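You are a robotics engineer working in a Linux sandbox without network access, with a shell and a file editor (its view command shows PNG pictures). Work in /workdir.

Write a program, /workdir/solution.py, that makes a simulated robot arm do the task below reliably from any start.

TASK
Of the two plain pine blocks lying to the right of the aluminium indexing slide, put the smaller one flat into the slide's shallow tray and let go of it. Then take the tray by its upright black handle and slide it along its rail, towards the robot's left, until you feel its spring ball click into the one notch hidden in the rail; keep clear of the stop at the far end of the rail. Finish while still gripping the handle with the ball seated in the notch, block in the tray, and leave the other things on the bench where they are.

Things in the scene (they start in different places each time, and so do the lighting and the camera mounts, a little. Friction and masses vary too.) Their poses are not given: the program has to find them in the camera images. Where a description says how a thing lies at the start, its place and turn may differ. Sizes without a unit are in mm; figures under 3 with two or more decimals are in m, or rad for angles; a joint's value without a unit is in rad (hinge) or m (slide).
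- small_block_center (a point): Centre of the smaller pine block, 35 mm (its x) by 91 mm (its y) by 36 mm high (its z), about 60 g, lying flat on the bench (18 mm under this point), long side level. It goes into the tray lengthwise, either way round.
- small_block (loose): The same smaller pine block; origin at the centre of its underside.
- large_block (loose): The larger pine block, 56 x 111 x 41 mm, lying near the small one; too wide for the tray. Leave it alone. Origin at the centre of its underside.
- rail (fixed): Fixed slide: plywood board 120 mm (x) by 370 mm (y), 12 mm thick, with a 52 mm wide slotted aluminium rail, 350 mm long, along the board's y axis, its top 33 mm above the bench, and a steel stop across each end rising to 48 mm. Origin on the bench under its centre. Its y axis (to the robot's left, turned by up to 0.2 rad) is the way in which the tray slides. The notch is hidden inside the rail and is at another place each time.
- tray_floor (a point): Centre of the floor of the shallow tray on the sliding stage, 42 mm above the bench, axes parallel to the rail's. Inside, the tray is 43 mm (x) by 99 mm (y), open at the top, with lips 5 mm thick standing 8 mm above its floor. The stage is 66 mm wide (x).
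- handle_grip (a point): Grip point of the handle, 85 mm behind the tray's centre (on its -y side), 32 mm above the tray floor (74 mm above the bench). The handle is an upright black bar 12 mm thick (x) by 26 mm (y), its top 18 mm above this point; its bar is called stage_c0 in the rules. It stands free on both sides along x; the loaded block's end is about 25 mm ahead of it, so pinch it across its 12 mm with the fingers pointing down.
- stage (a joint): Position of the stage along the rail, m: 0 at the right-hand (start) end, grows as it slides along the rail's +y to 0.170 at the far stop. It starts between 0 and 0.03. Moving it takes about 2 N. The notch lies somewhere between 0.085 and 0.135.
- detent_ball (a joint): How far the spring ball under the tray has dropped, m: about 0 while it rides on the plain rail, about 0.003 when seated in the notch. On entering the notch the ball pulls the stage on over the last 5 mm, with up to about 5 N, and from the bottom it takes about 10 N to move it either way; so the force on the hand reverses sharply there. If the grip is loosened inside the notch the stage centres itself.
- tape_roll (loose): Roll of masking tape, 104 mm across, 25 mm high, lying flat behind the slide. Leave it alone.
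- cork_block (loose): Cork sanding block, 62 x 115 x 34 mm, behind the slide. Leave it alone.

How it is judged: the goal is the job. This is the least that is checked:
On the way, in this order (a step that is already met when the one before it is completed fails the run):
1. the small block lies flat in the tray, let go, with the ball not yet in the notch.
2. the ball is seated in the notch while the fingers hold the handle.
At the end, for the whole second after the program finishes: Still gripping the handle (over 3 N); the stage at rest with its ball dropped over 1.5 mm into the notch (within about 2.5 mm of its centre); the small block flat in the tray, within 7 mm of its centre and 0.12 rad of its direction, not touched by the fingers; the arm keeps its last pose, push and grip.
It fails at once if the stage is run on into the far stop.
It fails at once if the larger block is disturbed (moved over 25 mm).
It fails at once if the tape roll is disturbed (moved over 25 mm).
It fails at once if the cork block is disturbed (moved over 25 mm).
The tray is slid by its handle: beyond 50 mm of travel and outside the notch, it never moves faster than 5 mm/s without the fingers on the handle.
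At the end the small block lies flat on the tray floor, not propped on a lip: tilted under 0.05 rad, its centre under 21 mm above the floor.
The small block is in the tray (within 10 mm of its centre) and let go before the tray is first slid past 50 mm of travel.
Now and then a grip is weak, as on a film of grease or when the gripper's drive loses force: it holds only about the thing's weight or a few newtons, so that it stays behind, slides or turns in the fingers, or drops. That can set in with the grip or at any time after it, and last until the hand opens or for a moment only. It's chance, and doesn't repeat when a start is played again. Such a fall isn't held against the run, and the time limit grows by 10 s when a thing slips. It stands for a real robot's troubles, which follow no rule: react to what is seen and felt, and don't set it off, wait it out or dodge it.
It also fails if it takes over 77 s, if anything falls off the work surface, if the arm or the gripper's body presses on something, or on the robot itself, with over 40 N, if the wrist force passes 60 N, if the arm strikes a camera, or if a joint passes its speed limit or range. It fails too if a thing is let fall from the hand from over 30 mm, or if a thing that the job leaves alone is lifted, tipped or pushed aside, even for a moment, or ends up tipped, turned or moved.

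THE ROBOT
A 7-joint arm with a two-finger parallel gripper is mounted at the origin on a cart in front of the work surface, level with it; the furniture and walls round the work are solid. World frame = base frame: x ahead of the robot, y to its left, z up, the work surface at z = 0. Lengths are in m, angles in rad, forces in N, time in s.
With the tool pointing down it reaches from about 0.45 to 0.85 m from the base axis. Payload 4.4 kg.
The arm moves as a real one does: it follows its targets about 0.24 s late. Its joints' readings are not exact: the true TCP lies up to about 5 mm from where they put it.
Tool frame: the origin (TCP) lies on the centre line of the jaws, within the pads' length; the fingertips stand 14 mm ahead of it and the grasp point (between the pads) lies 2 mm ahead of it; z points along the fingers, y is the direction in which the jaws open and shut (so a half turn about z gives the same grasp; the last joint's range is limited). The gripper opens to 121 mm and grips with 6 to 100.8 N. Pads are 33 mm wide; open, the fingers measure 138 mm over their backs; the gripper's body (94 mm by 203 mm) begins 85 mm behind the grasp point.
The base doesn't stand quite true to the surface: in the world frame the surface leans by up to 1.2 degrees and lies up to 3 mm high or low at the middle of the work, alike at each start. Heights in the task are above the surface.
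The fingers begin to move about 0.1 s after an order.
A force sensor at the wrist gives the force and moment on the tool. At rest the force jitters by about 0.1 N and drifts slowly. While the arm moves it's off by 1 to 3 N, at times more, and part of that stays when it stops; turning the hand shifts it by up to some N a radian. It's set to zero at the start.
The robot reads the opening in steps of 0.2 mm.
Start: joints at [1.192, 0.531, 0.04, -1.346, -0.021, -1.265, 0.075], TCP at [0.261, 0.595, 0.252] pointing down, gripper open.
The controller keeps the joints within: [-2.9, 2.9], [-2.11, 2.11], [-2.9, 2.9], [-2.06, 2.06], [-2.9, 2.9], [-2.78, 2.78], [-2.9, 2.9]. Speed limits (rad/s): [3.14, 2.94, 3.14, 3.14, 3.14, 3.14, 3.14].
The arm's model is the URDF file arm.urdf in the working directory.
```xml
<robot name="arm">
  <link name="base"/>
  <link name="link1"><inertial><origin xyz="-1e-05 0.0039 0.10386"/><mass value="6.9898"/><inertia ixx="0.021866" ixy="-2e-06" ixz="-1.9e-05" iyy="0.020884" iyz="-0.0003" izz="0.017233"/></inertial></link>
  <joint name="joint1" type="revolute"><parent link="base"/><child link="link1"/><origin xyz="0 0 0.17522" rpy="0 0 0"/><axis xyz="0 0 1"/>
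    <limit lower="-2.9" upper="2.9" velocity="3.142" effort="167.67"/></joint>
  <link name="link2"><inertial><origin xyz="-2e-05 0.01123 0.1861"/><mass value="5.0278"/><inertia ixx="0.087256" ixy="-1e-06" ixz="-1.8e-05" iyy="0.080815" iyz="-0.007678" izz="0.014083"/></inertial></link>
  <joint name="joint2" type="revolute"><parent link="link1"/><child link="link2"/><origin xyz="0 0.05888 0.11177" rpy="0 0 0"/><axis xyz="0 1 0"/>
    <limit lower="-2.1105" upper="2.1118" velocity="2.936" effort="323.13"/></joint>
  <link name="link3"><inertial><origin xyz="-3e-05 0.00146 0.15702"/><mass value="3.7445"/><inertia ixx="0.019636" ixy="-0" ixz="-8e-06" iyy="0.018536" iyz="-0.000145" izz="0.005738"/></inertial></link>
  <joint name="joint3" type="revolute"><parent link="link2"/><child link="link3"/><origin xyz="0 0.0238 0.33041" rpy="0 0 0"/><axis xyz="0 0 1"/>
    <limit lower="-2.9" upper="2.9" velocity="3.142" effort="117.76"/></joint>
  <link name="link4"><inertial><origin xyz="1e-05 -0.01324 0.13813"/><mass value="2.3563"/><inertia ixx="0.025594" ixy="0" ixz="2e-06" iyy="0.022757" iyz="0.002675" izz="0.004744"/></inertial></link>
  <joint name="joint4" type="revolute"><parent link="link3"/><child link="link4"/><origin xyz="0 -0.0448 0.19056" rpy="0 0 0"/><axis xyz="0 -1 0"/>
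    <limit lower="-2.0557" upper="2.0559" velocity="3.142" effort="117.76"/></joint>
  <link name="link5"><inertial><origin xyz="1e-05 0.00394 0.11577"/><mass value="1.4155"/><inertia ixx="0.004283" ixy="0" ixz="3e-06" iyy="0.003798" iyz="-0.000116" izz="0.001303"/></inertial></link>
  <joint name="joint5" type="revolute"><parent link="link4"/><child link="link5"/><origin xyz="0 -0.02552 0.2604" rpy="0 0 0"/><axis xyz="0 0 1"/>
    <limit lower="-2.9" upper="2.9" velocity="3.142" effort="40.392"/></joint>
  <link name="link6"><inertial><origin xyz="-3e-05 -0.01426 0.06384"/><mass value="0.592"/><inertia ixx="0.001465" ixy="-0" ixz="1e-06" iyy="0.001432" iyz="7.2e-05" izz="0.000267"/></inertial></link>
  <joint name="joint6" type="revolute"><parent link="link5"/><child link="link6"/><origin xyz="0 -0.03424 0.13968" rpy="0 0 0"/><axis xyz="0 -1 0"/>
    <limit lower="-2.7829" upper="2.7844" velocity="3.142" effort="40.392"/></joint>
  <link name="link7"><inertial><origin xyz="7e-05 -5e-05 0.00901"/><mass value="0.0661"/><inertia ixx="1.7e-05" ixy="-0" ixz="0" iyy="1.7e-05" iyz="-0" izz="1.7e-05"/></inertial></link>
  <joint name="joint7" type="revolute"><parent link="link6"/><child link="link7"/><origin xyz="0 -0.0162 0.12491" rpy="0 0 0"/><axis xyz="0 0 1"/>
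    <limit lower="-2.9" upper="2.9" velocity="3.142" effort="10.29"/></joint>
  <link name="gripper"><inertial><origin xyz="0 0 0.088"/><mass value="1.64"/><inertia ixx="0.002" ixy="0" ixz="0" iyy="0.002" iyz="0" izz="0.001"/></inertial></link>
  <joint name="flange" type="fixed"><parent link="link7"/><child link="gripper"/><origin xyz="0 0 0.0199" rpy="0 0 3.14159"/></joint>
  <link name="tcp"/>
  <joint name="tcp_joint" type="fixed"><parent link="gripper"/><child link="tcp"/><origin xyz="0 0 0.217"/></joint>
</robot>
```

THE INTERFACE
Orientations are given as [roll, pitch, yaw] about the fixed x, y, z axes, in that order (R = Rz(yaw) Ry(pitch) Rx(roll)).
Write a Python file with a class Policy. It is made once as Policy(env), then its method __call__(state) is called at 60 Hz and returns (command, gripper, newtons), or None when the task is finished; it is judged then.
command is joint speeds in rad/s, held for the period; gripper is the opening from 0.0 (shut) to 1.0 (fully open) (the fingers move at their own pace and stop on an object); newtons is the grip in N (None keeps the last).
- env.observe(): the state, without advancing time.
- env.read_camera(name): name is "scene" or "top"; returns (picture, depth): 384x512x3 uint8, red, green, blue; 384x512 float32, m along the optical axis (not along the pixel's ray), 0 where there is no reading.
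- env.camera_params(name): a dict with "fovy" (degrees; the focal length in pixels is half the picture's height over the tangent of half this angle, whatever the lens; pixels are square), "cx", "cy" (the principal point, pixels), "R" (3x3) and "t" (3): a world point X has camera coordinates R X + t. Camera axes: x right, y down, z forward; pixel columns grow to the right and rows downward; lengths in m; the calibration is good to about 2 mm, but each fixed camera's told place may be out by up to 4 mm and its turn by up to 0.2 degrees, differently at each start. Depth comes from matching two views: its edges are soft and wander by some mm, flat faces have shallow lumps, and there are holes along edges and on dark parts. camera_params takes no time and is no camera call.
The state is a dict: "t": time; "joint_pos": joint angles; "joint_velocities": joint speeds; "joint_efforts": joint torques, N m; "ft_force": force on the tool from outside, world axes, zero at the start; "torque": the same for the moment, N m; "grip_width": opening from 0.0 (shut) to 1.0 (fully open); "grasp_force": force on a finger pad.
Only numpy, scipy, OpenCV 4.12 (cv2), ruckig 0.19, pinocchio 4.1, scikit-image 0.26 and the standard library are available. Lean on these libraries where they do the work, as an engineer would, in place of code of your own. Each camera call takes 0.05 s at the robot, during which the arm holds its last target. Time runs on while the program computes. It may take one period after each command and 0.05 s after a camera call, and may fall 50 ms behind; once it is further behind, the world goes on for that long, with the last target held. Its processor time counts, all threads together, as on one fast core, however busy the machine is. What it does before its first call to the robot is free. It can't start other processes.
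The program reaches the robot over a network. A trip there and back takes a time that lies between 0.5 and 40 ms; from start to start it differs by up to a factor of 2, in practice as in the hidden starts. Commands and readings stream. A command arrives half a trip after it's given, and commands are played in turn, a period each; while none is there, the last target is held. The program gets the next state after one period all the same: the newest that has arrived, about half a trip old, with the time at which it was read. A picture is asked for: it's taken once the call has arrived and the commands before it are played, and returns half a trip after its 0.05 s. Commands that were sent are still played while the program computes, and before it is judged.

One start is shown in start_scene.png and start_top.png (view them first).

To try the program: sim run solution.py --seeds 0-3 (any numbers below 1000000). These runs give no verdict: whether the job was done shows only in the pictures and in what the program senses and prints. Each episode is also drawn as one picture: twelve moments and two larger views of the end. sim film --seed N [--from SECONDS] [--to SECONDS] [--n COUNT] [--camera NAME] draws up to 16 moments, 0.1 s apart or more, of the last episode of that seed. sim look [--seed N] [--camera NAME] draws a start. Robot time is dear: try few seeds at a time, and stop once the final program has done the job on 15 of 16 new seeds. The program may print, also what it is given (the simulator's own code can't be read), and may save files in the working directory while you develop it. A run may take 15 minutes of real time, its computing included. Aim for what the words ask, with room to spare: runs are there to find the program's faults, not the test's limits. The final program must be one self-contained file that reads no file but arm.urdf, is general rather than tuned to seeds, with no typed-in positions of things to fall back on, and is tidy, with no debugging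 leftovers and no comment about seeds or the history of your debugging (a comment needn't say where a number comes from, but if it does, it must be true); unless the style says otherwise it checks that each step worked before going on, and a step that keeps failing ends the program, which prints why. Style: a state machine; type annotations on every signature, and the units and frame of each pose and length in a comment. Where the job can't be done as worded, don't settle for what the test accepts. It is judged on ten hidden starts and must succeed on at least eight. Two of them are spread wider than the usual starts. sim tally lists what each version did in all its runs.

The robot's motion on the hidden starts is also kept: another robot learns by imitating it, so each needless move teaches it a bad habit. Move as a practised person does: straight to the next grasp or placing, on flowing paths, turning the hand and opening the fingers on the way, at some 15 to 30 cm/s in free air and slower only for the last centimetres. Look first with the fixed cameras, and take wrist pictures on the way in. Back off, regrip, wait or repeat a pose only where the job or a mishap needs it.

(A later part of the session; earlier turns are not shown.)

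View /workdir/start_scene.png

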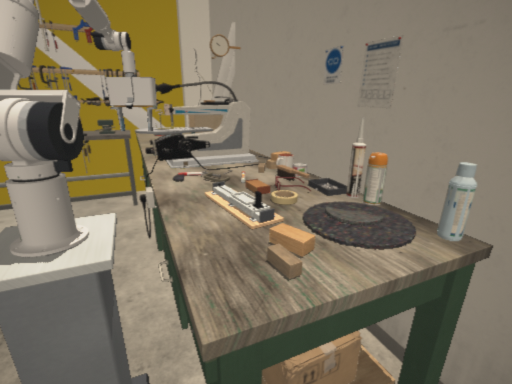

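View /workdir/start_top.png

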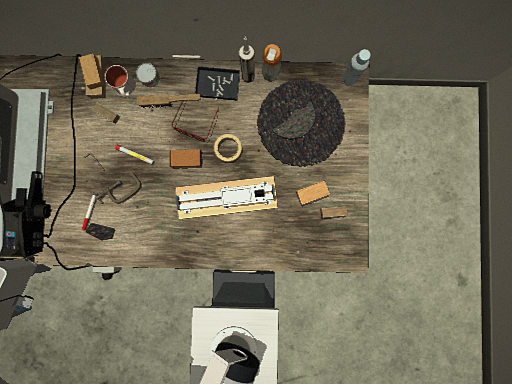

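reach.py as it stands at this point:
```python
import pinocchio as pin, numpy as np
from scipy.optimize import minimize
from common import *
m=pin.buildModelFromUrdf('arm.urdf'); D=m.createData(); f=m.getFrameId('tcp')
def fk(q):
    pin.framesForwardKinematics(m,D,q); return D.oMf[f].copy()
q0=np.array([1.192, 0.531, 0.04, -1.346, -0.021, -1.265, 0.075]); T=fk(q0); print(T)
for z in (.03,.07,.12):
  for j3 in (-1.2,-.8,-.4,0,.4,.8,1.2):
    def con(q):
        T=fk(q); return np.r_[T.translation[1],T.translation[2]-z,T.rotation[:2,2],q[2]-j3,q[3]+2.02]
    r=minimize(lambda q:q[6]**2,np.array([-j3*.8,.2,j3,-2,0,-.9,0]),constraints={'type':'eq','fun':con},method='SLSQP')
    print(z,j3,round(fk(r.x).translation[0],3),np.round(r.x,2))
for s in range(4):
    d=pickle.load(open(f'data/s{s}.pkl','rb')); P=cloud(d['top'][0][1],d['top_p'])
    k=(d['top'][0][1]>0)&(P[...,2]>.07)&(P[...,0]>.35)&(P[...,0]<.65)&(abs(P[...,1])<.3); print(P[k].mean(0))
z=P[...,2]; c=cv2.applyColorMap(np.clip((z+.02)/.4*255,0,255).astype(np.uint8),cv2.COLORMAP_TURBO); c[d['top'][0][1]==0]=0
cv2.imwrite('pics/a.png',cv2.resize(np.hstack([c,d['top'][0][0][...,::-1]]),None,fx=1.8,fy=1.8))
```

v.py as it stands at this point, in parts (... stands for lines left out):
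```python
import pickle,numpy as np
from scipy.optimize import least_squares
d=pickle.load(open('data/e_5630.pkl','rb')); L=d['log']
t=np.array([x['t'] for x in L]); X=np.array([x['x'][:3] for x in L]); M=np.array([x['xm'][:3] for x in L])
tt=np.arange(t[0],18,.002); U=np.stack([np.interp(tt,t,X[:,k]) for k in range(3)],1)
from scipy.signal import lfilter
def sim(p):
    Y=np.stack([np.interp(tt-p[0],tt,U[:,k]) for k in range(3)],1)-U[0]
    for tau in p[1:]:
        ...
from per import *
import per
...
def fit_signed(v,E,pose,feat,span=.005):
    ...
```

```bash
cd /workdir; cat > solution.py <<'E'
"""Put the small pine block in the slide's tray, then slide the tray into its hidden notch.

Units are m, rad, N and s throughout.

Frames
  world  the robot's base frame.
  bench  the world frame, tilted and raised so that z = 0 is the work surface as the top camera
         sees it. Everything is in this frame unless a comment says otherwise.
  A pose is [x, y, z, roll, pitch, yaw] in the bench frame. The frame that it places has z up and
  x "along": along the rail (the way it slides), along the block's long side, or along the hand's
  pads. Its y is "across", which for the hand is the way the jaws move. The hand's origin is the
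  TCP; that of the slide, the tray and the block is the centre of its underside or floor.

The tray leaves only 4 mm of play, less than the errors of the camera mount and the joints. So the
top camera also measures the hand itself, just before the block is taken and before it is put down.
"""
from __future__ import annotations

import itertools
from collections import deque
from collections.abc import Callable, Generator
from dataclasses import dataclass
from enum import Enum, auto
from typing import Any

import cv2
import numpy as np
import pinocchio as pin
import ruckig
from scipy import ndimage

Array = np.ndarray
State = dict[str, Any]

PERIOD = 1 / 60  # s
PICTURE_TIME = 0.05  # s that a camera call takes at the robot
UP = np.array([0.0, 0.0, 1.0])
X, Y, Z, ROLL, PITCH, YAW, SWIVEL = range(7)  # a pose's entries; an arm target adds joint 3's angle

# The things, m, each in its own frame (along, across, up).
BLOCK_SIZE = np.array([0.091, 0.035, 0.036])
BOARD_SIZE = np.array([0.370, 0.120, 0.012])
RAIL_OUTLINE = np.array([0.355, 0.069])  # rail and stage together, as the depth picture shows them
TRAY_FLOOR = 0.042  # above the bench
LIP_HEIGHT = 0.008  # above the tray's floor
TRAY_PLAY = 0.004  # between the block and each lip
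HANDLE_TO_TRAY = 0.085  # along the rail
HANDLE_HOME = -0.145  # along the rail from its centre, with the stage at 0
HANDLE_GRIP = 0.074  # above the bench
HANDLE_THICKNESS = 0.012
FOOT_SIZE = np.array([0.036, 0.025, 0.047])  # the handle's black foot; its top above the bench
SCREW_PLACE = np.array([0.013, 0.024])  # the four screws round the handle, from its axis
NOTCH_SEARCH = (0.074, 0.146)  # stage travel that is felt through; the far stop is at 0.170

# The hand, m, in its own frame.
FULL_OPENING = 0.121
TIP_DROP = 0.014  # fingertips below the TCP
PAD_WIDTH = 0.033
FINGER_THICKNESS = 0.0085
PLATE_SIZE = np.array([0.060, 0.202, 0.217])  # top face of the gripper's body; above the TCP

# Heights and clearances, m.
TIP_HEIGHT = 0.017  # fingertips above the underside of the gripped block
JAW_PLAY = 0.012  # between each open finger and the block
RELEASE_OPENING = 0.052
TRAVEL_HEIGHT = 0.140  # TCP above the bench; a held block clears the handle
HOVER = 0.040  # TCP above its grasp pose, where the hand is measured
BLEND = 0.045  # a stroke starts when the one before has this far to go
INNER_RADIUS = 0.47  # from the base axis; paths bow outwards to stay beyond it
ELBOW_LIMIT = 1.97  # rad, joint 4
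WRIST_LIMIT = 2.7  # rad, joint 7

# Speeds, m/s.
TRAVEL_SPEED = 0.28
NEAR_SPEED = 0.08
TOUCH_SPEED = 0.010
SLIDE_SPEED = 0.045
SEARCH_SPEED = 0.018
CREEP_SPEED = 0.005

# Forces, N.
BLOCK_GRIP = 16.0
HANDLE_GRIP_FORCE = 35.0
TOUCH_FORCE = 3.0
HANDLE_PRESS = 10.0  # downwards on the handle while sliding, so that a slipping grip shows at once
NOTCH_PULL = 2.5  # drop in the drag as the ball runs into the notch
NOTCH_WALL = 3.0  # rise in the drag as the ball meets the notch's far side

MAX_TRIES = 4


class Failure(Exception):
    """The job can't go on; the message says why."""


# ------------------------------------------------------------------------------------ geometry


def make_pose(position: Array, yaw: float, pitch: float = 0.0) -> Array:
    """Pose from a bench-frame position (m) and angles (rad)."""
    return np.r_[position, 0.0, pitch, yaw]


def rotation(pose: Array) -> Array:
    """The axes of a pose's frame, as columns in the bench frame."""
    return pin.rpy.rpyToMatrix(*map(float, pose[ROLL:YAW + 1]))


def to_bench(points: Array, pose: Array) -> Array:
    """Points (m) from a pose's frame to the bench frame."""
    return np.asarray(points) @ rotation(pose).T + pose[:3]


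def to_local(points: Array, pose: Array) -> Array:
    """Points (m) from the bench frame to a pose's frame."""
    return (points - pose[:3]) @ rotation(pose)


def shifted(pose: Array, offset: Array | list[float]) -> Array:
    """The pose moved by an offset (m) given in its own frame."""
    return np.r_[to_bench(offset, pose), pose[3:]]


def half_turned(pose: Array, count: int) -> Array:
    """The same place for a symmetric thing, after a number of half turns about its z axis."""
    return make_pose(pose[:3], pose[YAW] + count * np.pi, pose[PITCH] * (-1) ** (count % 2))


def outline(size: Array, cuts_along: Array, cuts_across: Array) -> Array:
    """Pieces (n, 2, 3) of the rim of a box's top face, anticlockwise, m in the box's frame.

    Each row of the cuts is the stretch (from, to) that a piece covers on the sides that run
    along, or across; it is used on both opposite sides.
    """
    x, y, z = size[0] / 2, size[1] / 2, size[2]
    half = [[(a, -y, z), (b, -y, z)] for a, b in cuts_along]
    half += [[(x, a, z), (x, b, z)] for a, b in cuts_across]
    return np.concatenate([half, np.array(half) * [-1, -1, 1]])


def cuts(start: float, stop: float, count: int, mirrored: bool = False) -> Array:
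    """A stretch (m) in equal pieces, and, if asked, also its mirror image about zero."""
    ends = np.linspace(start, stop, count + 1)
    pieces = np.c_[ends[:-1], ends[1:]]
    return np.r_[pieces, -pieces[:, ::-1]] if mirrored else pieces


# ---------------------------------------------------------------------------------- perception


class View:
    """A picture from the top camera (the mean of some frames), with its geometry."""

    def __init__(self, env: Any, frames: int) -> None:
        pictures, depths = zip(*(env.read_camera("top") for _ in range(frames)))
        self.picture = np.mean(pictures, axis=0, dtype=np.float32)
        readings = np.count_nonzero(depths, axis=0)
        depth = np.sum(depths, axis=0) / np.where(readings, readings, np.nan)
        params = env.camera_params("top")
        rows, columns = np.indices(depth.shape)
        self.focal = len(depth) / 2 / np.tan(np.radians(params["fovy"]) / 2)  # pixels
        self.centre = np.array([params["cx"], params["cy"]])  # pixels
        self.camera = pin.SE3(np.array(params["R"]), np.array(params["t"]))  # points to camera
        rays = np.dstack([(columns - self.centre[0]) / self.focal,
                          (rows - self.centre[1]) / self.focal, np.ones(depth.shape)])
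        # m, one point a pixel, NaN where unknown; in the world frame until rebase() is called
        self.cloud = (rays * depth[..., None] - self.camera.translation) @ self.camera.rotation

    def rebase(self, bench: pin.SE3) -> None:
        """Change from the world frame to the bench frame, given the bench's place in the world."""
        self.camera = self.camera * bench
        self.cloud = (self.cloud - bench.translation) @ bench.rotation

    def project(self, points: Array) -> Array:
        """Pixels (column, row) of points (m)."""
        seen = points @ self.camera.rotation.T + self.camera.translation
        return seen[..., :2] / seen[..., 2:] * self.focal + self.centre

    def shade(self, pixels: Array, tint: tuple[float, float, float]) -> Array:
        """The picture at some pixels, as a weighted sum of red, green and blue."""
        return sample(self.picture, pixels) @ np.array(tint)

    def height(self, points: Array) -> Array:
        """The height (m) of what is seen in the direction of each point."""
        return sample(self.cloud[..., Z], self.project(points))[..., 0]


def sample(image: Array, pixels: Array) -> Array:
    """Bilinear samples (..., channels) of an image at pixels (..., 2)."""
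    spots = pixels.reshape(-1, pixels.shape[-2], 2).astype(np.float32)
    values = cv2.remap(image.astype(np.float32, copy=False), spots, None, cv2.INTER_LINEAR,
                       borderMode=cv2.BORDER_REPLICATE)
    return values.reshape(*pixels.shape[:-1], -1)


def fit_outline(view: View, pieces: Array, pose: Array, tint: tuple[float, float, float],
                free: list[int], reach: float) -> Array:
    """Move a pose so that its outline lies on the colour edges, which are truer than depth's.

    The inside of the outline is taken to have more of the tint than the outside. `free` lists
    which of X, Y (in the pose's own frame) and YAW may change, by up to `reach` (m at the rim).
    """
    rim = np.abs(pieces[..., :2]).max()
    shares = np.linspace(0.05, 0.95, 8)[:, None]
    points = pieces[:, :1] * (1 - shares) + pieces[:, 1:] * shares
    inward = np.cross(UP, pieces[:, 1] - pieces[:, 0])[:, None]
    offsets = np.arange(-7, 7.01, 0.25)  # pixels, inwards across each piece
    grid = np.array(list(itertools.product(np.linspace(-1, 1, 13), repeat=len(free))))

    def moved(start: Array, amounts: Array) -> Array:
        change = np.zeros(6)
        change[free] = amounts
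        return shifted(start, change[:3]) + np.r_[np.zeros(YAW), change[YAW] / rim]

    for span in (reach, reach / 4):
        pixels = view.project(to_bench(points, pose))
        normals = view.project(to_bench(points + inward, pose)) - pixels
        lengths = np.linalg.norm(normals, axis=-1, keepdims=True)
        normals /= lengths
        profiles = view.shade(pixels[:, :, None] + offsets[:, None] * normals[:, :, None], tint)
        steps = ndimage.gaussian_filter1d(profiles.mean(axis=1), 2.0, axis=1, order=1)
        votes = np.sign(steps) * (np.sqrt(np.abs(steps) + 0.5) - np.sqrt(0.5)) * lengths[:, 0]
        gains = np.array([  # pixels that each piece moves inwards, per m of each free entry
            ((view.project(to_bench(points, moved(pose, unit * 1e-4))) - pixels) * normals)
            .sum(axis=-1).mean(axis=1) / 1e-4 for unit in np.eye(len(free))])
        best = np.zeros(len(free))
        for scale in (span, span / 5):
            trials = best + scale * grid
            scores = sum(np.interp(move, offsets, vote)
                         for move, vote in zip((trials @ gains).T, votes))
            best = trials[np.argmax(scores)]
        pose = moved(pose, best)
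    return pose


def within_reach(cloud: Array) -> Array:
    """Which points (m) lie in the part of the bench that the arm works in."""
    return (cloud[..., X] > 0.25) & (cloud[..., X] < 0.85) & (np.abs(cloud[..., Y]) < 0.6)


def find_bench(view: View) -> pin.SE3:
    """The bench frame's place in the world, from a view that is still in the world frame."""
    points = view.cloud[within_reach(view.cloud) & (np.abs(view.cloud[..., Z]) < 0.03)][::3]
    design = np.c_[points[:, :2], np.ones(len(points))]
    keep = np.ones(len(points), bool)
    for tolerance in (0.010, 0.006, 0.005, 0.004, 0.004, 0.004):
        plane = np.linalg.lstsq(design[keep], points[keep, Z], rcond=None)[0]
        keep = np.abs(design @ plane - points[:, Z]) < tolerance
    return pin.SE3(pin.rpy.rpyToMatrix(plane[1], -plane[0], 0.0), plane[2] * UP)


@dataclass
class Blob:
    """A patch of the depth picture that stands out from what is under it."""

    pose: Array  # at the centre of its top, level; yaw in [0, pi)
    size: Array  # m: length, width, and the height by which it stands out
    points: Array  # m, bench frame


def find_blobs(view: View, ground: Array | float = 0.0) -> list[Blob]:
    """Low things that stand out from the ground (m, a height for each pixel, or one for all)."""
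    rise = view.cloud[..., Z] - ground
    low = within_reach(view.cloud) & (view.cloud[..., Z] < 0.13)
    blobs = []
    for level in (0.020, 0.028):  # m; the higher level parts things that nearly touch
        labels, _ = ndimage.label(low & (rise > level))
        for label, window in enumerate(ndimage.find_objects(labels), start=1):
            mask = labels[window] == label
            if mask.sum() < 60:
                continue
            points = view.cloud[window][mask]
            axis = np.linalg.eigh(np.cov(points[:, :2].T))[1][:, 1]
            pose = make_pose(points.mean(axis=0), np.arctan2(axis[1], axis[0]) % np.pi)
            least, most = np.percentile(to_local(points, pose)[:, :2], [1, 99], axis=0)
            size = np.r_[most - least, np.percentile(rise[window][mask], 65)]
            blobs.append(Blob(shifted(pose, np.r_[(least + most) / 2, 0.0]), size, points))
    return blobs


def find_slide(view: View) -> Array:
    """The slide's pose: the rail is found by its size, then its board by its edges."""
    rails = [blob for blob in find_blobs(view) if np.abs(blob.size[:2] - RAIL_OUTLINE).max() < 0.04]
    if not rails:
        raise Failure("the slide isn't to be seen")
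    rail = min(rails, key=lambda blob: np.abs(blob.size[:2] - RAIL_OUTLINE).sum())
    pieces = outline(BOARD_SIZE, cuts(-0.18, 0.18, 6), cuts(0.032, 0.057, 1, mirrored=True))
    guess = make_pose(np.r_[rail.pose[:2], 0.0], rail.pose[YAW])
    return fit_outline(view, pieces, guess, (0.5, 0.5, -0.35), [X, Y, YAW], 0.010)


def find_stage(view: View, slide: Array, furthest: float) -> float:
    """The stage's travel (m), up to `furthest`, from the handle's black foot and its screws."""
    dark = (-1 / 3, -1 / 3, -1 / 3)
    travels = np.arange(-0.005, furthest + 0.005, 0.001)
    along, across = np.meshgrid(np.linspace(-0.015, 0.015, 9), [-0.009, -0.006, 0.006, 0.009])
    patch = np.c_[along.ravel(), across.ravel(), np.full(along.size, FOOT_SIZE[Z])]
    patches = patch + np.outer(HANDLE_HOME + travels, [1, 0, 0])[:, None]
    darkness = view.shade(view.project(to_bench(patches, slide)), dark).mean(axis=1)
    guess = shifted(slide, [HANDLE_HOME + travels[np.argmax(darkness)], 0, 0])
    if not np.nanmax(view.height(to_bench(patch * [1, 0.3, 1], guess))) > TRAY_FLOOR + 0.012:
        raise Failure("the handle isn't to be seen")
    screw = outline(np.array([0.006, 0.006, TRAY_FLOOR]), [], cuts(-0.002, 0.002, 1))
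    pieces = [outline(FOOT_SIZE, [], cuts(0.004, 0.011, 1, mirrored=True))]
    pieces += [screw + np.r_[SCREW_PLACE * signs, 0.0]
               for signs in itertools.product((-1, 1), repeat=2)]
    handle = fit_outline(view, np.concatenate(pieces), guess, dark, [X], 0.004)
    return float(to_local(handle[:3], slide)[X] - HANDLE_HOME)


def find_block(view: View, blobs: list[Blob], tolerance: float) -> Array | None:
    """The small block's pose, if a blob's size is within the tolerance (m) of its own."""
    blobs = [blob for blob in blobs if np.abs(blob.size - BLOCK_SIZE).max() < tolerance]
    if not blobs:
        return None
    blob = min(blobs, key=lambda blob: np.abs(blob.size - BLOCK_SIZE).sum())
    top = to_local(blob.points, blob.pose)
    top = top[(np.abs(top[:, :2]) < blob.size[:2] / 2 - 0.007).all(axis=1)]
    if len(top) < 20:
        return None
    design = np.c_[top[:, :2], np.ones(len(top))]
    slope, lean, height = np.linalg.lstsq(design, top[:, Z], rcond=None)[0]
    pose = shifted(blob.pose, height * UP)
    if pose[Z] < BLOCK_SIZE[Z] + 0.004 and abs(slope) < 0.1:  # flat on the bench
        pose[Z] = BLOCK_SIZE[Z]
    else:
        pose[ROLL], pose[PITCH] = np.arctan(lean), -np.arctan(slope)
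    pieces = outline(BLOCK_SIZE, cuts(-0.040, 0.040, 2), cuts(-0.014, 0.014, 2))
    guess = shifted(pose, -BLOCK_SIZE[Z] * UP)
    return fit_outline(view, pieces, guess, (1.0, 0.0, -0.7), [X, Y, YAW], 0.006)


def find_hand(view: View, hand: Array) -> Array | None:
    """The TCP's position (m) from the top face of the gripper's body, given its rough pose.

    None if the arm hides too much of that face.
    """
    along, across = np.meshgrid(np.linspace(-0.018, 0.018, 10), cuts(0.05, 0.09, 10, True)[:, 0])
    face = to_bench(np.c_[along.ravel(), across.ravel(), np.full(along.size, PLATE_SIZE[Z])], hand)
    misses = view.height(face) - face[:, Z]
    misses = misses[np.abs(misses) < 0.02]
    if len(misses) < 30:
        return None
    hand = shifted(hand, np.median(misses) * UP)
    pieces = outline(PLATE_SIZE, cuts(-0.020, 0.020, 3), cuts(0.045, 0.090, 3, mirrored=True))
    for reach in (0.014, 0.003):
        inward = np.cross(UP, pieces[:, 1] - pieces[:, 0])
        inward /= np.linalg.norm(inward, axis=1, keepdims=True)
        probes = to_bench(pieces.mean(axis=1)[:, None]
                          + np.array([0.016, 0.008, 0.0, -0.008])[:, None] * inward[:, None], hand)
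        above = view.height(probes) - probes[..., Z]
        clear = (np.abs(above[:, :2]) < 0.015).any(axis=1) & ~(above > 0.015).any(axis=1)
        if (np.abs(inward[clear, :2]).sum(axis=0) < 1.5).any():
            return None
        hand = fit_outline(view, pieces[clear], hand, (-0.5, 0.0, 1.0), [X, Y], reach)
    return hand[:3]


def lies_in_tray(block: Array, tray: Array) -> bool:
    """Whether a block's pose is that of one lying flat on the tray's floor."""
    offset = to_local(block[:3], tray)
    return bool(np.abs(offset[:2]).max() < TRAY_PLAY + 0.002 and offset[Z] < 0.003
                and abs(np.sin(block[YAW] - tray[YAW])) < 0.1
                and abs(block[PITCH]) < 0.055 and abs(block[ROLL]) < 0.12)


def plan_grasp(view: View, block: Array) -> tuple[Array, float]:
    """The hand's pose and opening (m) for the block: at its middle, if the fingers have room."""
    upright = make_pose(to_bench(BLOCK_SIZE[Z] / 2 * UP, block), block[YAW], block[PITCH])
    upright = shifted(upright, -BLOCK_SIZE[Z] / 2 * UP)
    near = np.abs(view.cloud[..., :2] - block[:2]).max(axis=-1) < 0.1
    solid = cv2.medianBlur(np.nan_to_num(view.cloud[..., Z]).astype(np.float32), 3)
    points = to_local(np.c_[view.cloud[near][:, :2], solid[near]], upright)
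    beside = np.abs(points[:, Y]) - BLOCK_SIZE[Y] / 2  # m from the block's side
    options = []
    for tips, along in itertools.product((TIP_HEIGHT, TIP_HEIGHT + 0.008),
                                         (0.0, 0.012, -0.012, 0.024, -0.024)):
        blocking = ((np.abs(points[:, X] - along) < PAD_WIDTH / 2 + 0.005)
                    & (points[:, Z] > tips + 0.002) & (beside > 0.007))
        gaps = [beside[blocking & (points[:, Y] * side > 0)].min(initial=1.0) for side in (1, -1)]
        plays = np.minimum((np.array(gaps) - FINGER_THICKNESS) / 2, JAW_PLAY)
        options.append((min(plays.min(), 0.005), tips, along, plays))
    room, tips, along, plays = max(options, key=lambda option: option[0])
    if room < 0.001:
        raise Failure("there is no room for the fingers beside the block")
    grasp = shifted(upright, [along, (plays[0] - plays[1]) / 2, tips + TIP_DROP])
    return grasp, float(BLOCK_SIZE[Y] + plays.sum())


# -------------------------------------------------------------------------------------- motion


class Stroke:
    """A smooth change of the arm's target. Strokes add up, so overlapping ones round a corner."""

    def __init__(self, change: Array, speed: float, bow: Array | float = 0.0) -> None:
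        """`bow` (m) is how far the middle of the path lies off the straight line."""
        self.change = change
        self.bow = np.r_[np.zeros(3) + bow, np.zeros(4)]
        path = np.hypot(np.linalg.norm(change[:3]), 3 * np.linalg.norm(self.bow))
        self.length = max(path, 0.2 * np.abs(change[3:]).max(), 1e-5)  # m; 1 rad counts as 0.2 m
        limits = ruckig.InputParameter(1)
        limits.current_position, limits.target_position = [0.0], [self.length]
        limits.max_velocity, limits.max_acceleration, limits.max_jerk = [speed], [0.7], [5.0]
        self.profile = ruckig.Trajectory(1)
        ruckig.Ruckig(1).calculate(limits, self.profile)
        self.time = 0.0
        self.share = 0.0

    @property
    def done(self) -> bool:
        return self.time >= self.profile.duration

    @property
    def to_go(self) -> float:
        """m of path."""
        return 0.0 if self.done else (1 - self.share) * self.length

    def rest(self) -> Array:
        """The change of target that is still to come."""
        return (1 - self.share) * (self.change - 4 * self.share * self.bow)

    def advance(self) -> Array:
        """The change of target in the next period."""
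        before = self.rest()
        self.time = min(self.time + PERIOD, self.profile.duration)
        self.share = self.profile.at_time(self.time)[0][0] / self.length
        return before - self.rest()


class Arm:
    """Turns a moving target for the hand into joint speeds.

    A target is a pose as the joints tell it, followed by the swivel: the angle of joint 3, which
    lets the hand come closer to the base as it goes negative.
    """

    FLIP = np.diag([1.0, -1.0, -1.0])  # between the hand's frame (z up) and the tool's (z down)

    def __init__(self, joints: Array, bench: pin.SE3) -> None:
        self.model = pin.buildModelFromUrdf("arm.urdf")
        self.data = self.model.createData()
        self.tcp = self.model.getFrameId("tcp")
        self.bench = bench  # in the world frame
        self.joints = joints.copy()  # rad, as commanded
        self.target = np.r_[self.pose(joints), joints[2]]
        self.strokes: list[Stroke] = []
        self.drift = np.zeros(3)  # m/s, added to the strokes

    def tool(self, joints: Array) -> pin.SE3:
        """The tool frame in the world frame."""
        pin.framesForwardKinematics(self.model, self.data, joints)
        return self.data.oMf[self.tcp]

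    def pose(self, joints: Array) -> Array:
        """The hand's pose as the joints tell it."""
        tool = self.bench.actInv(self.tool(joints))
        return np.r_[tool.translation, pin.rpy.matrixToRpy(tool.rotation @ self.FLIP)]

    def solve(self, target: Array, joints: Array, rounds: int) -> Array:
        """Joint angles for a target, by Newton steps from nearby ones."""
        wanted = self.bench * pin.SE3(rotation(target) @ self.FLIP, target[:3])
        for _ in range(rounds):
            tool = self.tool(joints)
            error = np.r_[wanted.translation - tool.translation,
                          pin.log3(wanted.rotation @ tool.rotation.T), target[SWIVEL] - joints[2]]
            jacobian = pin.computeFrameJacobian(self.model, self.data, joints, self.tcp,
                                                pin.LOCAL_WORLD_ALIGNED)
            joints = joints + np.linalg.solve(np.vstack([jacobian, np.eye(7)[2]]), error)
        return joints

    def joints_at(self, pose: Array, swivel: float) -> Array:
        """The joint angles after going to a pose from here, swinging round the base."""
        goal = np.r_[pose, swivel]
        ends = [(np.hypot(end[X], end[Y]), np.arctan2(end[Y], end[X]))
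                for end in (self.target, goal)]
        joints = self.joints
        for target, (radius, bearing) in zip(np.linspace(self.target, goal, 12),
                                             np.linspace(*ends, 12)):
            target[:2] = radius * np.cos(bearing), radius * np.sin(bearing)
            joints = self.solve(target, joints, 2)
        return joints

    def goal(self) -> Array:
        """The target at which the present strokes end."""
        return self.target + sum(stroke.rest() for stroke in self.strokes)

    def nudge(self, offset: Array, speed: float) -> Stroke:
        """Start a stroke that moves the target by an offset (m)."""
        self.strokes.append(Stroke(np.r_[offset, np.zeros(4)], speed))
        return self.strokes[-1]

    def move(self, goal: Array, speed: float) -> Stroke:
        """Start a stroke to a target, bowed outwards only as far as the base requires."""
        start = self.goal()
        shares = np.linspace(0.1, 0.9, 9)[:, None]
        line = start[:2] + shares * (goal - start)[:2]
        least = min(INNER_RADIUS, np.hypot(*start[:2]), np.hypot(*goal[:2]))
        needed = (least - np.linalg.norm(line, axis=1)) / (4 * shares * (1 - shares)).ravel()
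        outward = np.r_[line[4], 0.0] / np.linalg.norm(line[4])
        self.strokes.append(Stroke(goal - start, speed, max(needed.max(), 0.0) * outward))
        return self.strokes[-1]

    def halt(self) -> None:
        """Stop the target where it is."""
        self.strokes = []
        self.drift = np.zeros(3)

    def step(self) -> Array:
        """Advance the target by one period; returns the joint speeds (rad/s) that follow it."""
        self.target = self.target + sum(stroke.advance() for stroke in self.strokes)
        self.target[:3] += self.drift * PERIOD
        self.strokes = [stroke for stroke in self.strokes if not stroke.done]
        joints = self.solve(self.target, self.joints, 2)
        if (np.abs(joints) > self.model.upperPositionLimit - 0.01).any():
            raise Failure("the next move is beyond the range of a joint")
        speeds = (joints - self.joints) / PERIOD
        speeds /= max(1.0, np.abs(speeds / (0.7 * self.model.velocityLimit)).max())
        self.joints = self.joints + speeds * PERIOD
        return speeds


# ------------------------------------------------------------------------------- state machine


class Phase(Enum):
    REACH = auto()  # travel to just above the block
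    GRASP = auto()  # go down and close on it
    CARRY = auto()  # lift it and bring it over the tray
    PLACE = auto()  # feel it down onto the tray's floor and let go
    TAKE_HANDLE = auto()  # bring the fingers round the handle and close
    SLIDE = auto()  # push along the rail until the ball is felt in the notch
    SEAT = auto()  # ease off at the bottom of the notch
    SURVEY = auto()  # after a mishap: stand aside and look again
    DONE = auto()


Wait = Generator[None, None, None]  # yields once a period
Check = Generator[None, None, bool]
Step = Generator[None, None, Phase]  # a phase's work; returns the next phase


class Policy:
    """Runs the phases, one period at a time."""

    def __init__(self, env: Any) -> None:
        self.env = env
        self.state: State = env.observe()
        self.opening = 1.0  # share of the full opening, as commanded
        self.grip = BLOCK_GRIP  # N, as commanded
        self.forces: deque[Array] = deque(maxlen=12)  # N, bench axes, the latest readings
        self.tries: dict[str, int] = {}
        self.bias = np.zeros(3)  # m: where the camera sees the TCP, less where the joints put it
        self.hold = np.zeros(3)  # m, hand frame: the held block's origin
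        self.doubtful = False  # whether the held block may have shifted in the fingers
        self.placed = False  # whether the block is known to lie in the tray
        self.tare = np.zeros(3)  # N, bench axes: the reading just before the handle is gripped
        self.notch = 0.0  # m of stage travel at which the notch was felt
        self.machine = self.run()

    def __call__(self, state: State) -> tuple[Array, float, float] | None:
        self.state = state
        try:
            next(self.machine)
            return self.arm.step(), self.opening, self.grip
        except StopIteration:
            return None
        except Failure as failure:
            print(f"Giving up: {failure}.")
            return None

    def run(self) -> Wait:
        steps: dict[Phase, Callable[[], Step]] = {
            Phase.REACH: self.reach, Phase.GRASP: self.grasp, Phase.CARRY: self.carry,
            Phase.PLACE: self.place, Phase.TAKE_HANDLE: self.take_handle, Phase.SLIDE: self.slide,
            Phase.SEAT: self.seat, Phase.SURVEY: self.survey}
        self.first_look()
        phase = Phase.REACH
        while phase is not Phase.DONE:
            phase = yield from steps[phase]()
        print(f"Done: the block is in the tray and the ball is in the notch at {self.notch:.3f} m.")

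    # ----------------------------------------------------------------------------- senses

    @property
    def told(self) -> Array:
        """The hand's present pose as the joints tell it."""
        return self.arm.pose(self.state["joint_pos"])

    @property
    def hand(self) -> Array:
        """The hand's present pose as the camera would see it."""
        return self.told + np.r_[self.bias, np.zeros(3)]

    @property
    def width(self) -> float:
        """m between the pads."""
        return self.state["grip_width"] * FULL_OPENING

    @property
    def tray(self) -> Array:
        """The tray's pose."""
        return shifted(self.rail, [HANDLE_HOME + self.stage + HANDLE_TO_TRAY, 0, TRAY_FLOOR])

    def force(self, count: int) -> Array:
        """The mean of the latest readings of the force on the hand (N, bench axes)."""
        return np.mean(list(self.forces)[-count:], axis=0)

    def holds(self, thickness: float) -> bool:
        """Whether the fingers stand at a thing's thickness (m)."""
        return abs(self.width - thickness) < 0.004

    def firm(self, thickness: float) -> bool:
        """Whether they also press on it about as hard as they were told to."""
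        return self.holds(thickness) and self.state["grasp_force"] > 0.7 * self.grip

    def look(self, frames: int) -> View:
        view = View(self.env, frames)
        view.rebase(self.arm.bench)
        return view

    def first_look(self) -> None:
        """Find the bench, the slide, the stage and the block."""
        view = View(self.env, 2)
        self.arm = Arm(self.state["joint_pos"], find_bench(view))
        view.rebase(self.arm.bench)
        self.rail = find_slide(view)
        self.stage = find_stage(view, self.rail, 0.05)  # m of travel
        to_the_right = [blob for blob in find_blobs(view) if blob.pose[Y] < self.rail[Y]]
        block = find_block(view, to_the_right, 0.012)
        if block is None:
            raise Failure("the small block isn't to be seen")
        footprint = np.abs(to_local(view.cloud, block)[..., :2]) < BLOCK_SIZE[:2] / 2 + 0.008
        # m: each pixel's height without the block, against which a dropped block stands out
        self.ground = np.nan_to_num(np.where(footprint.all(axis=-1), 0.0, view.cloud[..., Z]))
        self.plan(view, block)

    def measure_hand(self) -> Array:
        """Update the bias from a picture of the hand; returns the change (m)."""
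        before = self.state
        view = self.look(1)
        after = self.env.observe()
        share = np.interp(after["t"] - PICTURE_TIME, [before["t"], after["t"]], [0.0, 1.0])
        told = self.arm.pose((1 - share) * before["joint_pos"] + share * after["joint_pos"])
        seen = find_hand(view, told + np.r_[self.bias, np.zeros(3)])
        change = np.zeros(3) if seen is None else seen - told[:3] - self.bias
        self.bias = self.bias + change
        return change

    # ---------------------------------------------------------------------------- helpers

    def plan(self, view: View, block: Array) -> None:
        """Choose the grasp, the way round to put the block down, and the arm's swivel."""
        self.block = block
        grasp, self.grasp_opening = plan_grasp(view, block)
        ways = []
        for turns, more_turns in itertools.product((-2, -1, 0, 1), (-1, 0)):
            take = half_turned(grasp, turns)
            put = half_turned(shifted(self.tray, (TIP_HEIGHT + TIP_DROP) * UP), more_turns)
            ways.append((abs(take[YAW] - self.arm.target[YAW]) + 2 * abs(put[YAW] - take[YAW]),
                         take, put))
        stations = [HANDLE_HOME + self.stage, HANDLE_HOME + NOTCH_SEARCH[1]]
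        for _, take, put in sorted(ways, key=lambda way: way[0])[:4]:
            poses = [take, put] + [make_pose(to_bench([along, 0, HANDLE_GRIP], self.rail), put[YAW])
                                   for along in stations]
            for swivel in np.arange(-0.3, -1.6, -0.15):
                joints = np.abs([self.arm.joints_at(pose, swivel) for pose in poses])
                if joints[:, 3].max() < ELBOW_LIMIT:
                    break
            if joints[:, 3].max() < ELBOW_LIMIT and joints[:, 6].max() < WRIST_LIMIT:
                self.grasp_pose, self.tray_yaw, self.swivel = take, put[YAW], swivel
                return
        raise Failure("the block or the slide is out of reach")

    def move(self, pose: Array, speed: float) -> Stroke:
        """Start a stroke that takes the hand to a pose as the camera sees it."""
        return self.arm.move(np.r_[pose[:3] - self.bias, pose[3:], self.swivel], speed)

    def rise(self, height: float) -> Stroke:
        """Start a stroke straight up, unless the TCP is at that height (m) already."""
        return self.arm.nudge(max(height - self.bias[Z] - self.arm.goal()[Z], 0.0) * UP,
                              TRAVEL_SPEED)

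    def retry(self, trouble: str) -> None:
        """Count a mishap, and give up on one that keeps coming back."""
        self.tries[trouble] = self.tries.get(trouble, 0) + 1
        if self.tries[trouble] >= MAX_TRIES:
            raise Failure(f"{trouble}, {MAX_TRIES} times")
        print(f"{self.state['t']:.1f} s: {trouble}; trying again.")

    def tick(self) -> Wait:
        """Let one period pass."""
        yield
        self.forces.append(self.state["ft_force"] @ self.arm.bench.rotation)

    def until(self, condition: Callable[[], bool], timeout: float) -> Check:
        """Wait for a condition; returns whether it came about within the timeout (s)."""
        for _ in range(round(timeout / PERIOD)):
            if condition():
                return True
            yield from self.tick()
        return condition()

    def pause(self, seconds: float) -> Wait:
        yield from self.until(lambda: False, seconds)

    def follow(self, stroke: Stroke, blend: float = 0.0,
               sound: Callable[[], bool] = lambda: True) -> Check:
        """Wait until a stroke is within `blend` (m) of its end; halts if things aren't sound."""
        while stroke.to_go > blend:
            if not sound():
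                self.arm.halt()
                return False
            yield from self.tick()
        return True

    def arrive(self, distance: float) -> Wait:
        """Wait until the lagging arm is within a distance (m) of where it was sent."""
        yield from self.until(
            lambda: np.linalg.norm(self.told[:3] - self.arm.goal()[:3]) < distance, 0.6)

    def open_fingers(self, opening: float) -> Wait:
        """Open to a width (m), and wait until the fingers are nearly there."""
        self.opening = opening / FULL_OPENING
        if not (yield from self.until(lambda: self.width > opening - 0.005, 1.5)):
            raise Failure("the fingers don't open")

    def close_fingers(self, thickness: float, grip: float) -> Check:
        """Close with a grip (N); returns whether a thing of that thickness (m) is firmly held."""
        self.opening, self.grip = 0.0, grip
        return (yield from self.until(lambda: self.firm(thickness), 0.9))

    # ----------------------------------------------------------------------------- phases

    def reach(self) -> Step:
        self.opening = self.grasp_opening / FULL_OPENING
        hover = shifted(self.grasp_pose, HOVER * UP)
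        above = hover.copy()
        above[Z] = max(TRAVEL_HEIGHT, hover[Z] + 0.02)
        yield from self.follow(self.move(above, TRAVEL_SPEED), 1.5 * BLEND)
        yield from self.follow(self.move(hover, TRAVEL_SPEED), 0.001)
        self.measure_hand()
        return Phase.GRASP

    def grasp(self) -> Step:
        yield from self.follow(self.move(shifted(self.grasp_pose, HOVER * UP), NEAR_SPEED),
                               0.001 if self.grasp_opening < BLOCK_SIZE[Y] + 2 * JAW_PLAY else 1.0)
        free = self.force(12)
        descent = self.move(self.grasp_pose, NEAR_SPEED)
        if not (yield from self.follow(descent, sound=lambda: self.force(2)[Z] - free[Z] < 10.0)):
            self.retry("the fingers met something on the way down to the block")
            return Phase.SURVEY
        yield from self.arrive(0.005)
        while not (yield from self.close_fingers(BLOCK_SIZE[Y], BLOCK_GRIP)):
            if not self.holds(BLOCK_SIZE[Y]):
                self.retry("the fingers missed the block")
                return Phase.SURVEY
            self.retry("the grip on the block is weak")
            yield from self.open_fingers(self.grasp_opening)
        self.measure_hand()
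        self.hold = to_local(self.block[:3], self.hand) * [1, 0, 1]  # the jaws centre it across
        self.doubtful = self.block[Z] > 0.001
        return Phase.CARRY

    def carry(self) -> Step:
        def held() -> bool:
            self.doubtful |= not self.firm(BLOCK_SIZE[Y])
            return self.holds(BLOCK_SIZE[Y])

        lift = self.rise(TRAVEL_HEIGHT)
        if not (yield from self.follow(lift, 1.2 * BLEND, lambda: self.firm(BLOCK_SIZE[Y]))):
            self.retry("the grip on the block gave way")
            return (yield from self.set_back())
        above = self.over_tray(0.0)
        above[Z] = TRAVEL_HEIGHT
        if ((yield from self.follow(self.move(above, TRAVEL_SPEED), BLEND, held))
                and (yield from self.follow(self.move(self.over_tray(LIP_HEIGHT + 0.018),
                                                      TRAVEL_SPEED), 0.001, held))):
            return Phase.PLACE
        self.retry("the block fell from the fingers")
        return Phase.SURVEY

    def set_back(self) -> Step:
        """After a grip gave way in the lift: leave the block where it lay, to be gripped anew."""
        yield from self.until(lambda: not self.holds(BLOCK_SIZE[Y]), 0.3)
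        lifted = self.hand[Z] - self.grasp_pose[Z]  # m
        if self.holds(BLOCK_SIZE[Y]):
            down = self.move(self.grasp_pose, NEAR_SPEED / 2)
            if (yield from self.follow(down, sound=lambda: self.holds(BLOCK_SIZE[Y]))):
                yield from self.arrive(0.002)
        yield from self.open_fingers(self.grasp_opening)
        return Phase.GRASP if lifted < 0.03 and self.block[Z] < 0.001 else Phase.SURVEY

    def over_tray(self, height: float) -> Array:
        """The hand's pose that has the held block at a height (m) over the tray's floor."""
        return shifted(make_pose(self.tray[:3] + height * UP, self.tray_yaw), -self.hold)

    def place(self) -> Step:
        self.arm.drift = -TOUCH_SPEED * UP
        yield from self.pause(0.1)
        self.arm.nudge(-self.measure_hand() * [1, 1, 0], NEAR_SPEED)
        floor = self.over_tray(0.0)[Z] - self.bias[Z]  # m: the TCP's told height on touching down
        self.arm.nudge(min(floor + LIP_HEIGHT + 0.010 - self.arm.goal()[Z], 0.0) * UP, 0.04)
        for _ in range(MAX_TRIES):
            touch = yield from self.touch_down(floor - 0.004)
            if touch is None:
                self.doubtful = True
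                break
            height, contact = touch
            if height < floor + LIP_HEIGHT / 2:
                self.placed = not self.doubtful
                break
            # On a lip: step away from each edge of the block that bears on it.
            print(f"{self.state['t']:.1f} s: the block met a lip; stepping across.")
            bearing = np.abs(contact) > 0.55 * BLOCK_SIZE[:2] / 2
            step = rotation(self.rail) @ np.r_[-0.8 * TRAY_PLAY * np.sign(contact) * bearing, 0.0]
            if not bearing.any():
                break
            yield from self.follow(self.arm.nudge(0.002 * UP, NEAR_SPEED))
            yield from self.follow(self.arm.nudge(step, NEAR_SPEED))
        yield from self.open_fingers(RELEASE_OPENING)
        if self.placed:
            return Phase.TAKE_HANDLE
        self.retry("the block wasn't felt to seat in the tray")
        return Phase.SURVEY

    def touch_down(self, lowest: float) -> Generator[None, None, tuple[float, Array] | None]:
        """Lower the block until it bears on something, but not below a told TCP height (m).

        Returns the told height of the touch, and where the block bore (m along and across the
        rail, from the block's centre); or None if nothing was felt or the block was lost.
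        """
        self.arm.drift = -TOUCH_SPEED * UP
        free: deque[Array] = deque([self.wrench()], maxlen=16)
        while self.wrench()[Z] - np.median(free, axis=0)[Z] < TOUCH_FORCE:
            self.doubtful |= not self.firm(BLOCK_SIZE[Y])
            if self.arm.target[Z] < lowest:
                self.arm.halt()
            if self.told[Z] < lowest + 0.001 or not self.holds(BLOCK_SIZE[Y]):
                self.arm.halt()
                return None
            free.append(self.wrench())
            yield from self.tick()
        self.arm.halt()
        height = self.told[Z]
        self.arm.nudge((height - self.arm.target[Z]) * UP, NEAR_SPEED)
        loads = []
        for _ in range(10):
            loads.append(self.wrench() - np.median(free, axis=0))
            yield from self.tick()
        force, moment = np.split(np.mean(loads, axis=0), 2)
        lever = PLATE_SIZE[Z] - self.hold[Z]  # m from the sensor down to the block's underside
        contact = np.array([-moment[Y] - lever * force[X], moment[X] - lever * force[Y]])
        centre = (rotation(self.told) @ self.hold) @ rotation(self.rail)
        return height, contact / max(force[Z], 1.0) - centre[:2]

    def wrench(self) -> Array:
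        """Force (N) and moment (N m) on the hand, in the rail's axes."""
        axes = self.arm.bench.rotation @ rotation(self.rail)
        return np.r_[self.state["ft_force"] @ axes, self.state["torque"] @ axes]

    def handle_pose(self) -> Array:
        """The hand's pose on the handle: pads a little behind its middle, clear of the block."""
        spot = to_bench([HANDLE_HOME + self.stage - 0.002, 0, HANDLE_GRIP + 0.002], self.rail)
        return make_pose(spot, self.tray_yaw)

    def take_handle(self) -> Step:
        yield from self.follow(self.move(self.handle_pose(), 0.15))
        yield from self.arrive(0.003)
        self.tare = self.force(4)
        while not (yield from self.close_fingers(HANDLE_THICKNESS, HANDLE_GRIP_FORCE)):
            if not self.holds(HANDLE_THICKNESS):
                self.retry("the fingers missed the handle")
                return Phase.SURVEY
            self.retry("the grip on the handle is weak")
            yield from self.open_fingers(HANDLE_THICKNESS + 0.012)
        return Phase.SLIDE

    def rail_force(self) -> Array:
        """The handle's force on the hand (N), in the rail's axes."""
        return (self.force(2) - self.tare) @ rotation(self.rail)

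    def guide(self, speed: float, press: float) -> None:
        """Drive along the rail (m/s), yielding to it sideways and pressing down on it (N)."""
        force = self.rail_force()
        sideways = np.clip(3e-4 * force[Y], -0.005, 0.005)
        upwards = np.clip(1e-4 * (force[Z] - press), -0.002, 0.002)
        self.arm.drift = rotation(self.rail) @ np.array([speed, sideways, upwards])

    def slide(self) -> Step:
        along = rotation(self.rail)[:, X]
        zero = self.told[:3] @ along - self.stage  # m: the told TCP along the rail at travel 0
        drags: deque[float] = deque([3.0] * 10, maxlen=40)  # N
        heights: deque[float] = deque([self.told[Z]], maxlen=20)  # m
        speed, pulled_at = 0.0, -np.inf  # m/s; m of travel
        self.arm.nudge(-0.0005 * UP, NEAR_SPEED)
        while True:
            self.stage = self.told[:3] @ along - zero
            ahead = self.arm.target[:3] @ along - zero  # m: the target's travel
            force = self.rail_force()
            sinking = heights[0] - self.told[Z] > 0.0004 and force[Z] < HANDLE_PRESS / 2
            if sinking or not self.firm(HANDLE_THICKNESS):
                self.retry("the grip on the handle gave way")
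                self.arm.halt()
                self.arm.nudge((self.stage - ahead) * along, NEAR_SPEED)
                return Phase.SURVEY
            extra = -force[X] - np.median(drags)  # N of resistance beyond the steady drag
            if extra > NOTCH_WALL and self.stage > NOTCH_SEARCH[0]:
                self.notch = self.stage
                self.arm.halt()
                self.arm.nudge((self.stage - ahead) * along, NEAR_SPEED)
                return Phase.SEAT
            if -force[X] > 25.0 or ahead > NOTCH_SEARCH[1] + 0.004:
                self.arm.halt()
                raise Failure(f"no notch was felt up to {self.stage:.3f} m of travel")
            if extra < -NOTCH_PULL and self.stage > NOTCH_SEARCH[0] and speed > 0.9 * SEARCH_SPEED:
                pulled_at = self.stage
            if self.stage - pulled_at < 0.006:
                speed = CREEP_SPEED
            else:
                wanted = SLIDE_SPEED if ahead < NOTCH_SEARCH[0] else SEARCH_SPEED
                speed += np.clip(wanted - speed, -0.2 * PERIOD, 0.2 * PERIOD)
            if self.moving(along):
                drags.append(-force[X])
            heights.append(self.told[Z])
            self.guide(speed, HANDLE_PRESS)
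            yield from self.tick()

    def moving(self, direction: Array) -> bool:
        """Whether the hand is really under way in a direction."""
        soon = self.arm.pose(self.state["joint_pos"] + self.state["joint_velocities"] * PERIOD)
        return bool((soon - self.told)[:3] @ direction / PERIOD > SEARCH_SPEED / 2)

    def seat(self) -> Step:
        along = rotation(self.rail)[:, X]
        bottom = self.told[:3] @ along  # m: the told TCP along the rail when the notch held it
        yield from self.pause(0.3)
        for _ in range(round(0.6 / PERIOD)):
            self.guide(np.clip(6e-4 * self.rail_force()[X], -0.003, 0.003), 0.0)
            yield from self.tick()
        self.arm.halt()
        yield from self.pause(0.2)
        if abs(self.told[:3] @ along - bottom) > 0.002:
            self.retry("the stage didn't stay in the notch")
            return Phase.SURVEY
        while not self.firm(HANDLE_THICKNESS):
            self.retry("the grip on the handle is weak")
            yield from self.open_fingers(HANDLE_THICKNESS + 0.012)
            yield from self.close_fingers(HANDLE_THICKNESS, HANDLE_GRIP_FORCE)
        return Phase.DONE

    def survey(self) -> Step:
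        self.arm.halt()
        if self.state["grasp_force"] > 1.0 or self.width < RELEASE_OPENING / 2:
            yield from self.open_fingers(max(RELEASE_OPENING, self.width + 0.01))
        yield from self.follow(self.rise(TRAVEL_HEIGHT + 0.02), BLEND / 2)
        aside = make_pose(to_bench([0.2, 0, 0], self.tray), self.tray_yaw)
        aside[Z] = TRAVEL_HEIGHT + 0.02
        yield from self.follow(self.move(aside, TRAVEL_SPEED))
        view = self.look(3)
        self.stage = find_stage(view, self.rail, self.stage + 0.02)
        block = find_block(view, find_blobs(view, self.ground), 0.025)
        if block is None:
            raise Failure("the block isn't to be seen lying anywhere")
        self.placed = lies_in_tray(block, self.tray)
        if not self.placed:
            self.plan(view, block)
            return Phase.REACH
        self.opening = RELEASE_OPENING / FULL_OPENING
        above = self.handle_pose()
        above[Z] = TRAVEL_HEIGHT
        yield from self.follow(self.move(above, TRAVEL_SPEED), BLEND / 2)
        return Phase.TAKE_HANDLE
E
cat > off.py <<'E'
import pickle,time,numpy as np,solution as S,cv2
np.set_printoptions(precision=4,suppress=True,linewidth=170)
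q0=np.array([1.192, 0.531, 0.04, -1.346, -0.021, -1.265, 0.075])
class Env:
    def __init__(s,p,fr): s.p=p; s.fr=fr; s.i=-1
    def camera_params(s,n): return s.p
    def read_camera(s,n): s.i+=1; return s.fr[s.i%len(s.fr)]
    def observe(s): return dict(joint_pos=q0,t=0)
if __name__=='__main__':
  for s in range(20):
    d=pickle.load(open(f'data/s{s}.pkl','rb')); P=S.Policy(Env(d['top_p'],d['top'])); t=time.time(); P.first_look()
    print(s,'%.2f'%(time.time()-t),P.rail[[0,1,5]],'%.4f'%(P.stage+S.HANDLE_HOME),P.block,S.to_local(P.grasp_pose[:3],P.block),round(P.grasp_opening,4),np.array([P.grasp_pose[5],P.tray_yaw,P.swivel]))
  d=pickle.load(open('data/e_5630.pkl','rb')); P=S.Policy(Env(d['P']['top'],[d['pics'][0]['top']])); P.first_look()
  for p in d['pics'][1:]:
    P.env=Env(d['P']['top'],[p['top']]); t=time.time(); v=P.look(1); t1=time.time(); told=P.arm.pose(p['st']['joint_pos']); h=S.find_hand(v,told)
    print(p['tag'],None if h is None else (h-told[:3])*1e3,t1-t,time.time()-t1)
E
OMP_NUM_THREADS=1 python3 off.py
```

```text
0 0.10 [ 0.5631 -0.0083  1.3757] -0.1338 [ 0.5955 -0.3094  0.      0.      0.      3.093 ] [0.    0.    0.031] 0.059 [-0.0486  1.3757 -0.3   ]
1 0.11 [0.4138 0.1156 1.7492] -0.1221 [ 0.516 -0.326  0.     0.     0.     1.191] [0.    0.    0.031] 0.059 [ 1.191   1.7492 -0.75  ]
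2 0.10 [0.5908 0.0685 1.407 ] -0.1171 [ 0.5443 -0.2022  0.      0.      0.      2.4322] [0.    0.    0.031] 0.059 [-0.7094 -1.7346 -0.3   ]
3 0.10 [0.5418 0.1345 1.4083] -0.1240 [ 0.4699 -0.3847  0.      0.      0.      2.3632] [0.    0.    0.031] 0.059 [-0.7783 -1.7333 -0.3   ]
4 0.10 [0.5081 0.1353 1.6233] -0.1180 [ 0.4094 -0.1973  0.      0.      0.      0.9981] [0.    0.    0.031] 0.059 [ 0.9981  1.6233 -0.6   ]
5 0.09 [0.5834 0.0914 1.4834] -0.1199 [ 0.588  -0.2142  0.      0.      0.      0.2615] [0.    0.    0.031] 0.059 [ 0.2615  1.4834 -0.3   ]
6 0.09 [ 0.4967 -0.0095  1.5235] -0.1279 [ 0.6231 -0.3262  0.      0.      0.      1.3607] [0.    0.    0.031] 0.059 [ 1.3607  1.5235 -0.3   ]
7 0.10 [0.4637 0.1457 1.462 ] -0.1302 [ 0.4637 -0.3886  0.      0.      0.      1.352 ] [0.    0.    0.031] 0.059 [ 1.352  1.462 -0.6  ]
8 0.10 [0.4172 0.0778 1.6843] -0.1398 [ 0.5366 -0.4078  0.      0.      0.      0.0729] [0.    0.    0.031] 0.059 [ 0.0729 -1.4573 -0.75  ]
9 0.09 [0.4753 0.1439 1.6806] -0.1180 [ 0.5737 -0.2611  0.      0.      0.      1.0031] [0.    0.    0.031] 0.059 [ 1.0031  1.6806 -0.3   ]
10 0.09 [ 0.517  -0.0447  1.6033] -0.1400 [ 0.5577 -0.3783  0.      0.      0.      1.6981] [0.    0.    0.031] 0.059 [ 1.6981  1.6033 -0.3   ]
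11 0.09 [0.5815 0.0367 1.3828] -0.1269 [ 0.4553 -0.3698  0.      0.      0.      2.022 ] [0.    0.    0.031] 0.059 [-1.1196 -1.7588 -0.3   ]
12 0.10 [0.4316 0.0191 1.4403] -0.1169 [ 0.5356 -0.2584  0.      0.      0.      0.333 ] [0.    0.    0.031] 0.059 [ 0.333   1.4403 -0.75  ]
13 0.09 [0.5033 0.0677 1.4749] -0.1150 [ 0.5019 -0.2827  0.      0.      0.      0.3311] [0.    0.    0.031] 0.059 [ 0.3311  1.4749 -0.3   ]
14 0.11 [0.4207 0.0796 1.6727] -0.1430 [ 0.5362 -0.2083  0.      0.      0.      0.8011] [0.    0.    0.031] 0.059 [ 0.8011  1.6727 -0.75  ]
15 0.09 [0.6223 0.0806 1.6396] -0.1280 [ 0.4038 -0.2913  0.      0.      0.      0.2849] [0.    0.    0.031] 0.059 [ 0.2849  1.6396 -0.3   ]
16 0.09 [0.4457 0.1579 1.5079] -0.1339 [ 0.4847 -0.2653  0.      0.      0.      0.6423] [0.    0.    0.031] 0.059 [ 0.6423  1.5079 -0.6   ]
17 0.10 [ 0.4342 -0.0564  1.5202] -0.1199 [ 0.4846 -0.3432  0.      0.      0.      2.2342] [0.    0.    0.031] 0.059 [-0.9074 -1.6214 -0.6   ]
18 0.08 [0.63   0.1178 1.4061] -0.1410 [ 0.3563 -0.2909  0.      0.      0.      2.0251] [0.    0.    0.031] 0.059 [-1.1165 -1.7355 -0.6   ]
19 0.07 [0.5964 0.1123 1.3975] -0.1281 [ 0.4558 -0.3856  0.      0.      0.      2.4302] [0.    0.    0.031] 0.059 [-0.7114 -1.7441 -0.3   ]
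mid [3.7413 2.1182 3.165 ] 0.011792898178100586 0.004590034484863281
hover [4.4853 2.8603 1.7997] 0.010764598846435547 0.00487518310546875
down [3.9797 2.4329 2.6947] 0.012801170349121094 0.00452423095703125
closed [3.9808 2.4325 3.0579] 0.01284480094909668 0.00482487678527832
lifted [3.7964 2.918  2.6551] 0.012819051742553711 0.004907846450805664
over [4.2966 2.4766 3.4554] 0.01342630386352539 0.00565028190612793
low [4.1987 2.0283 3.1663] 0.013361692428588867 0.005649089813232422
touch [4.2006 2.0284 2.8349] 0.011219263076782227 0.005220890045166016
handle [4.2878 2.4871 3.3994] 0.010950088500976562 0.005737781524658203
gripped [4.2902 2.489  3.1138] 0.010291814804077148 0.004625797271728516
end [4.203  2.0284 3.0634] 0.01050877571105957 0.004489898681640625
```

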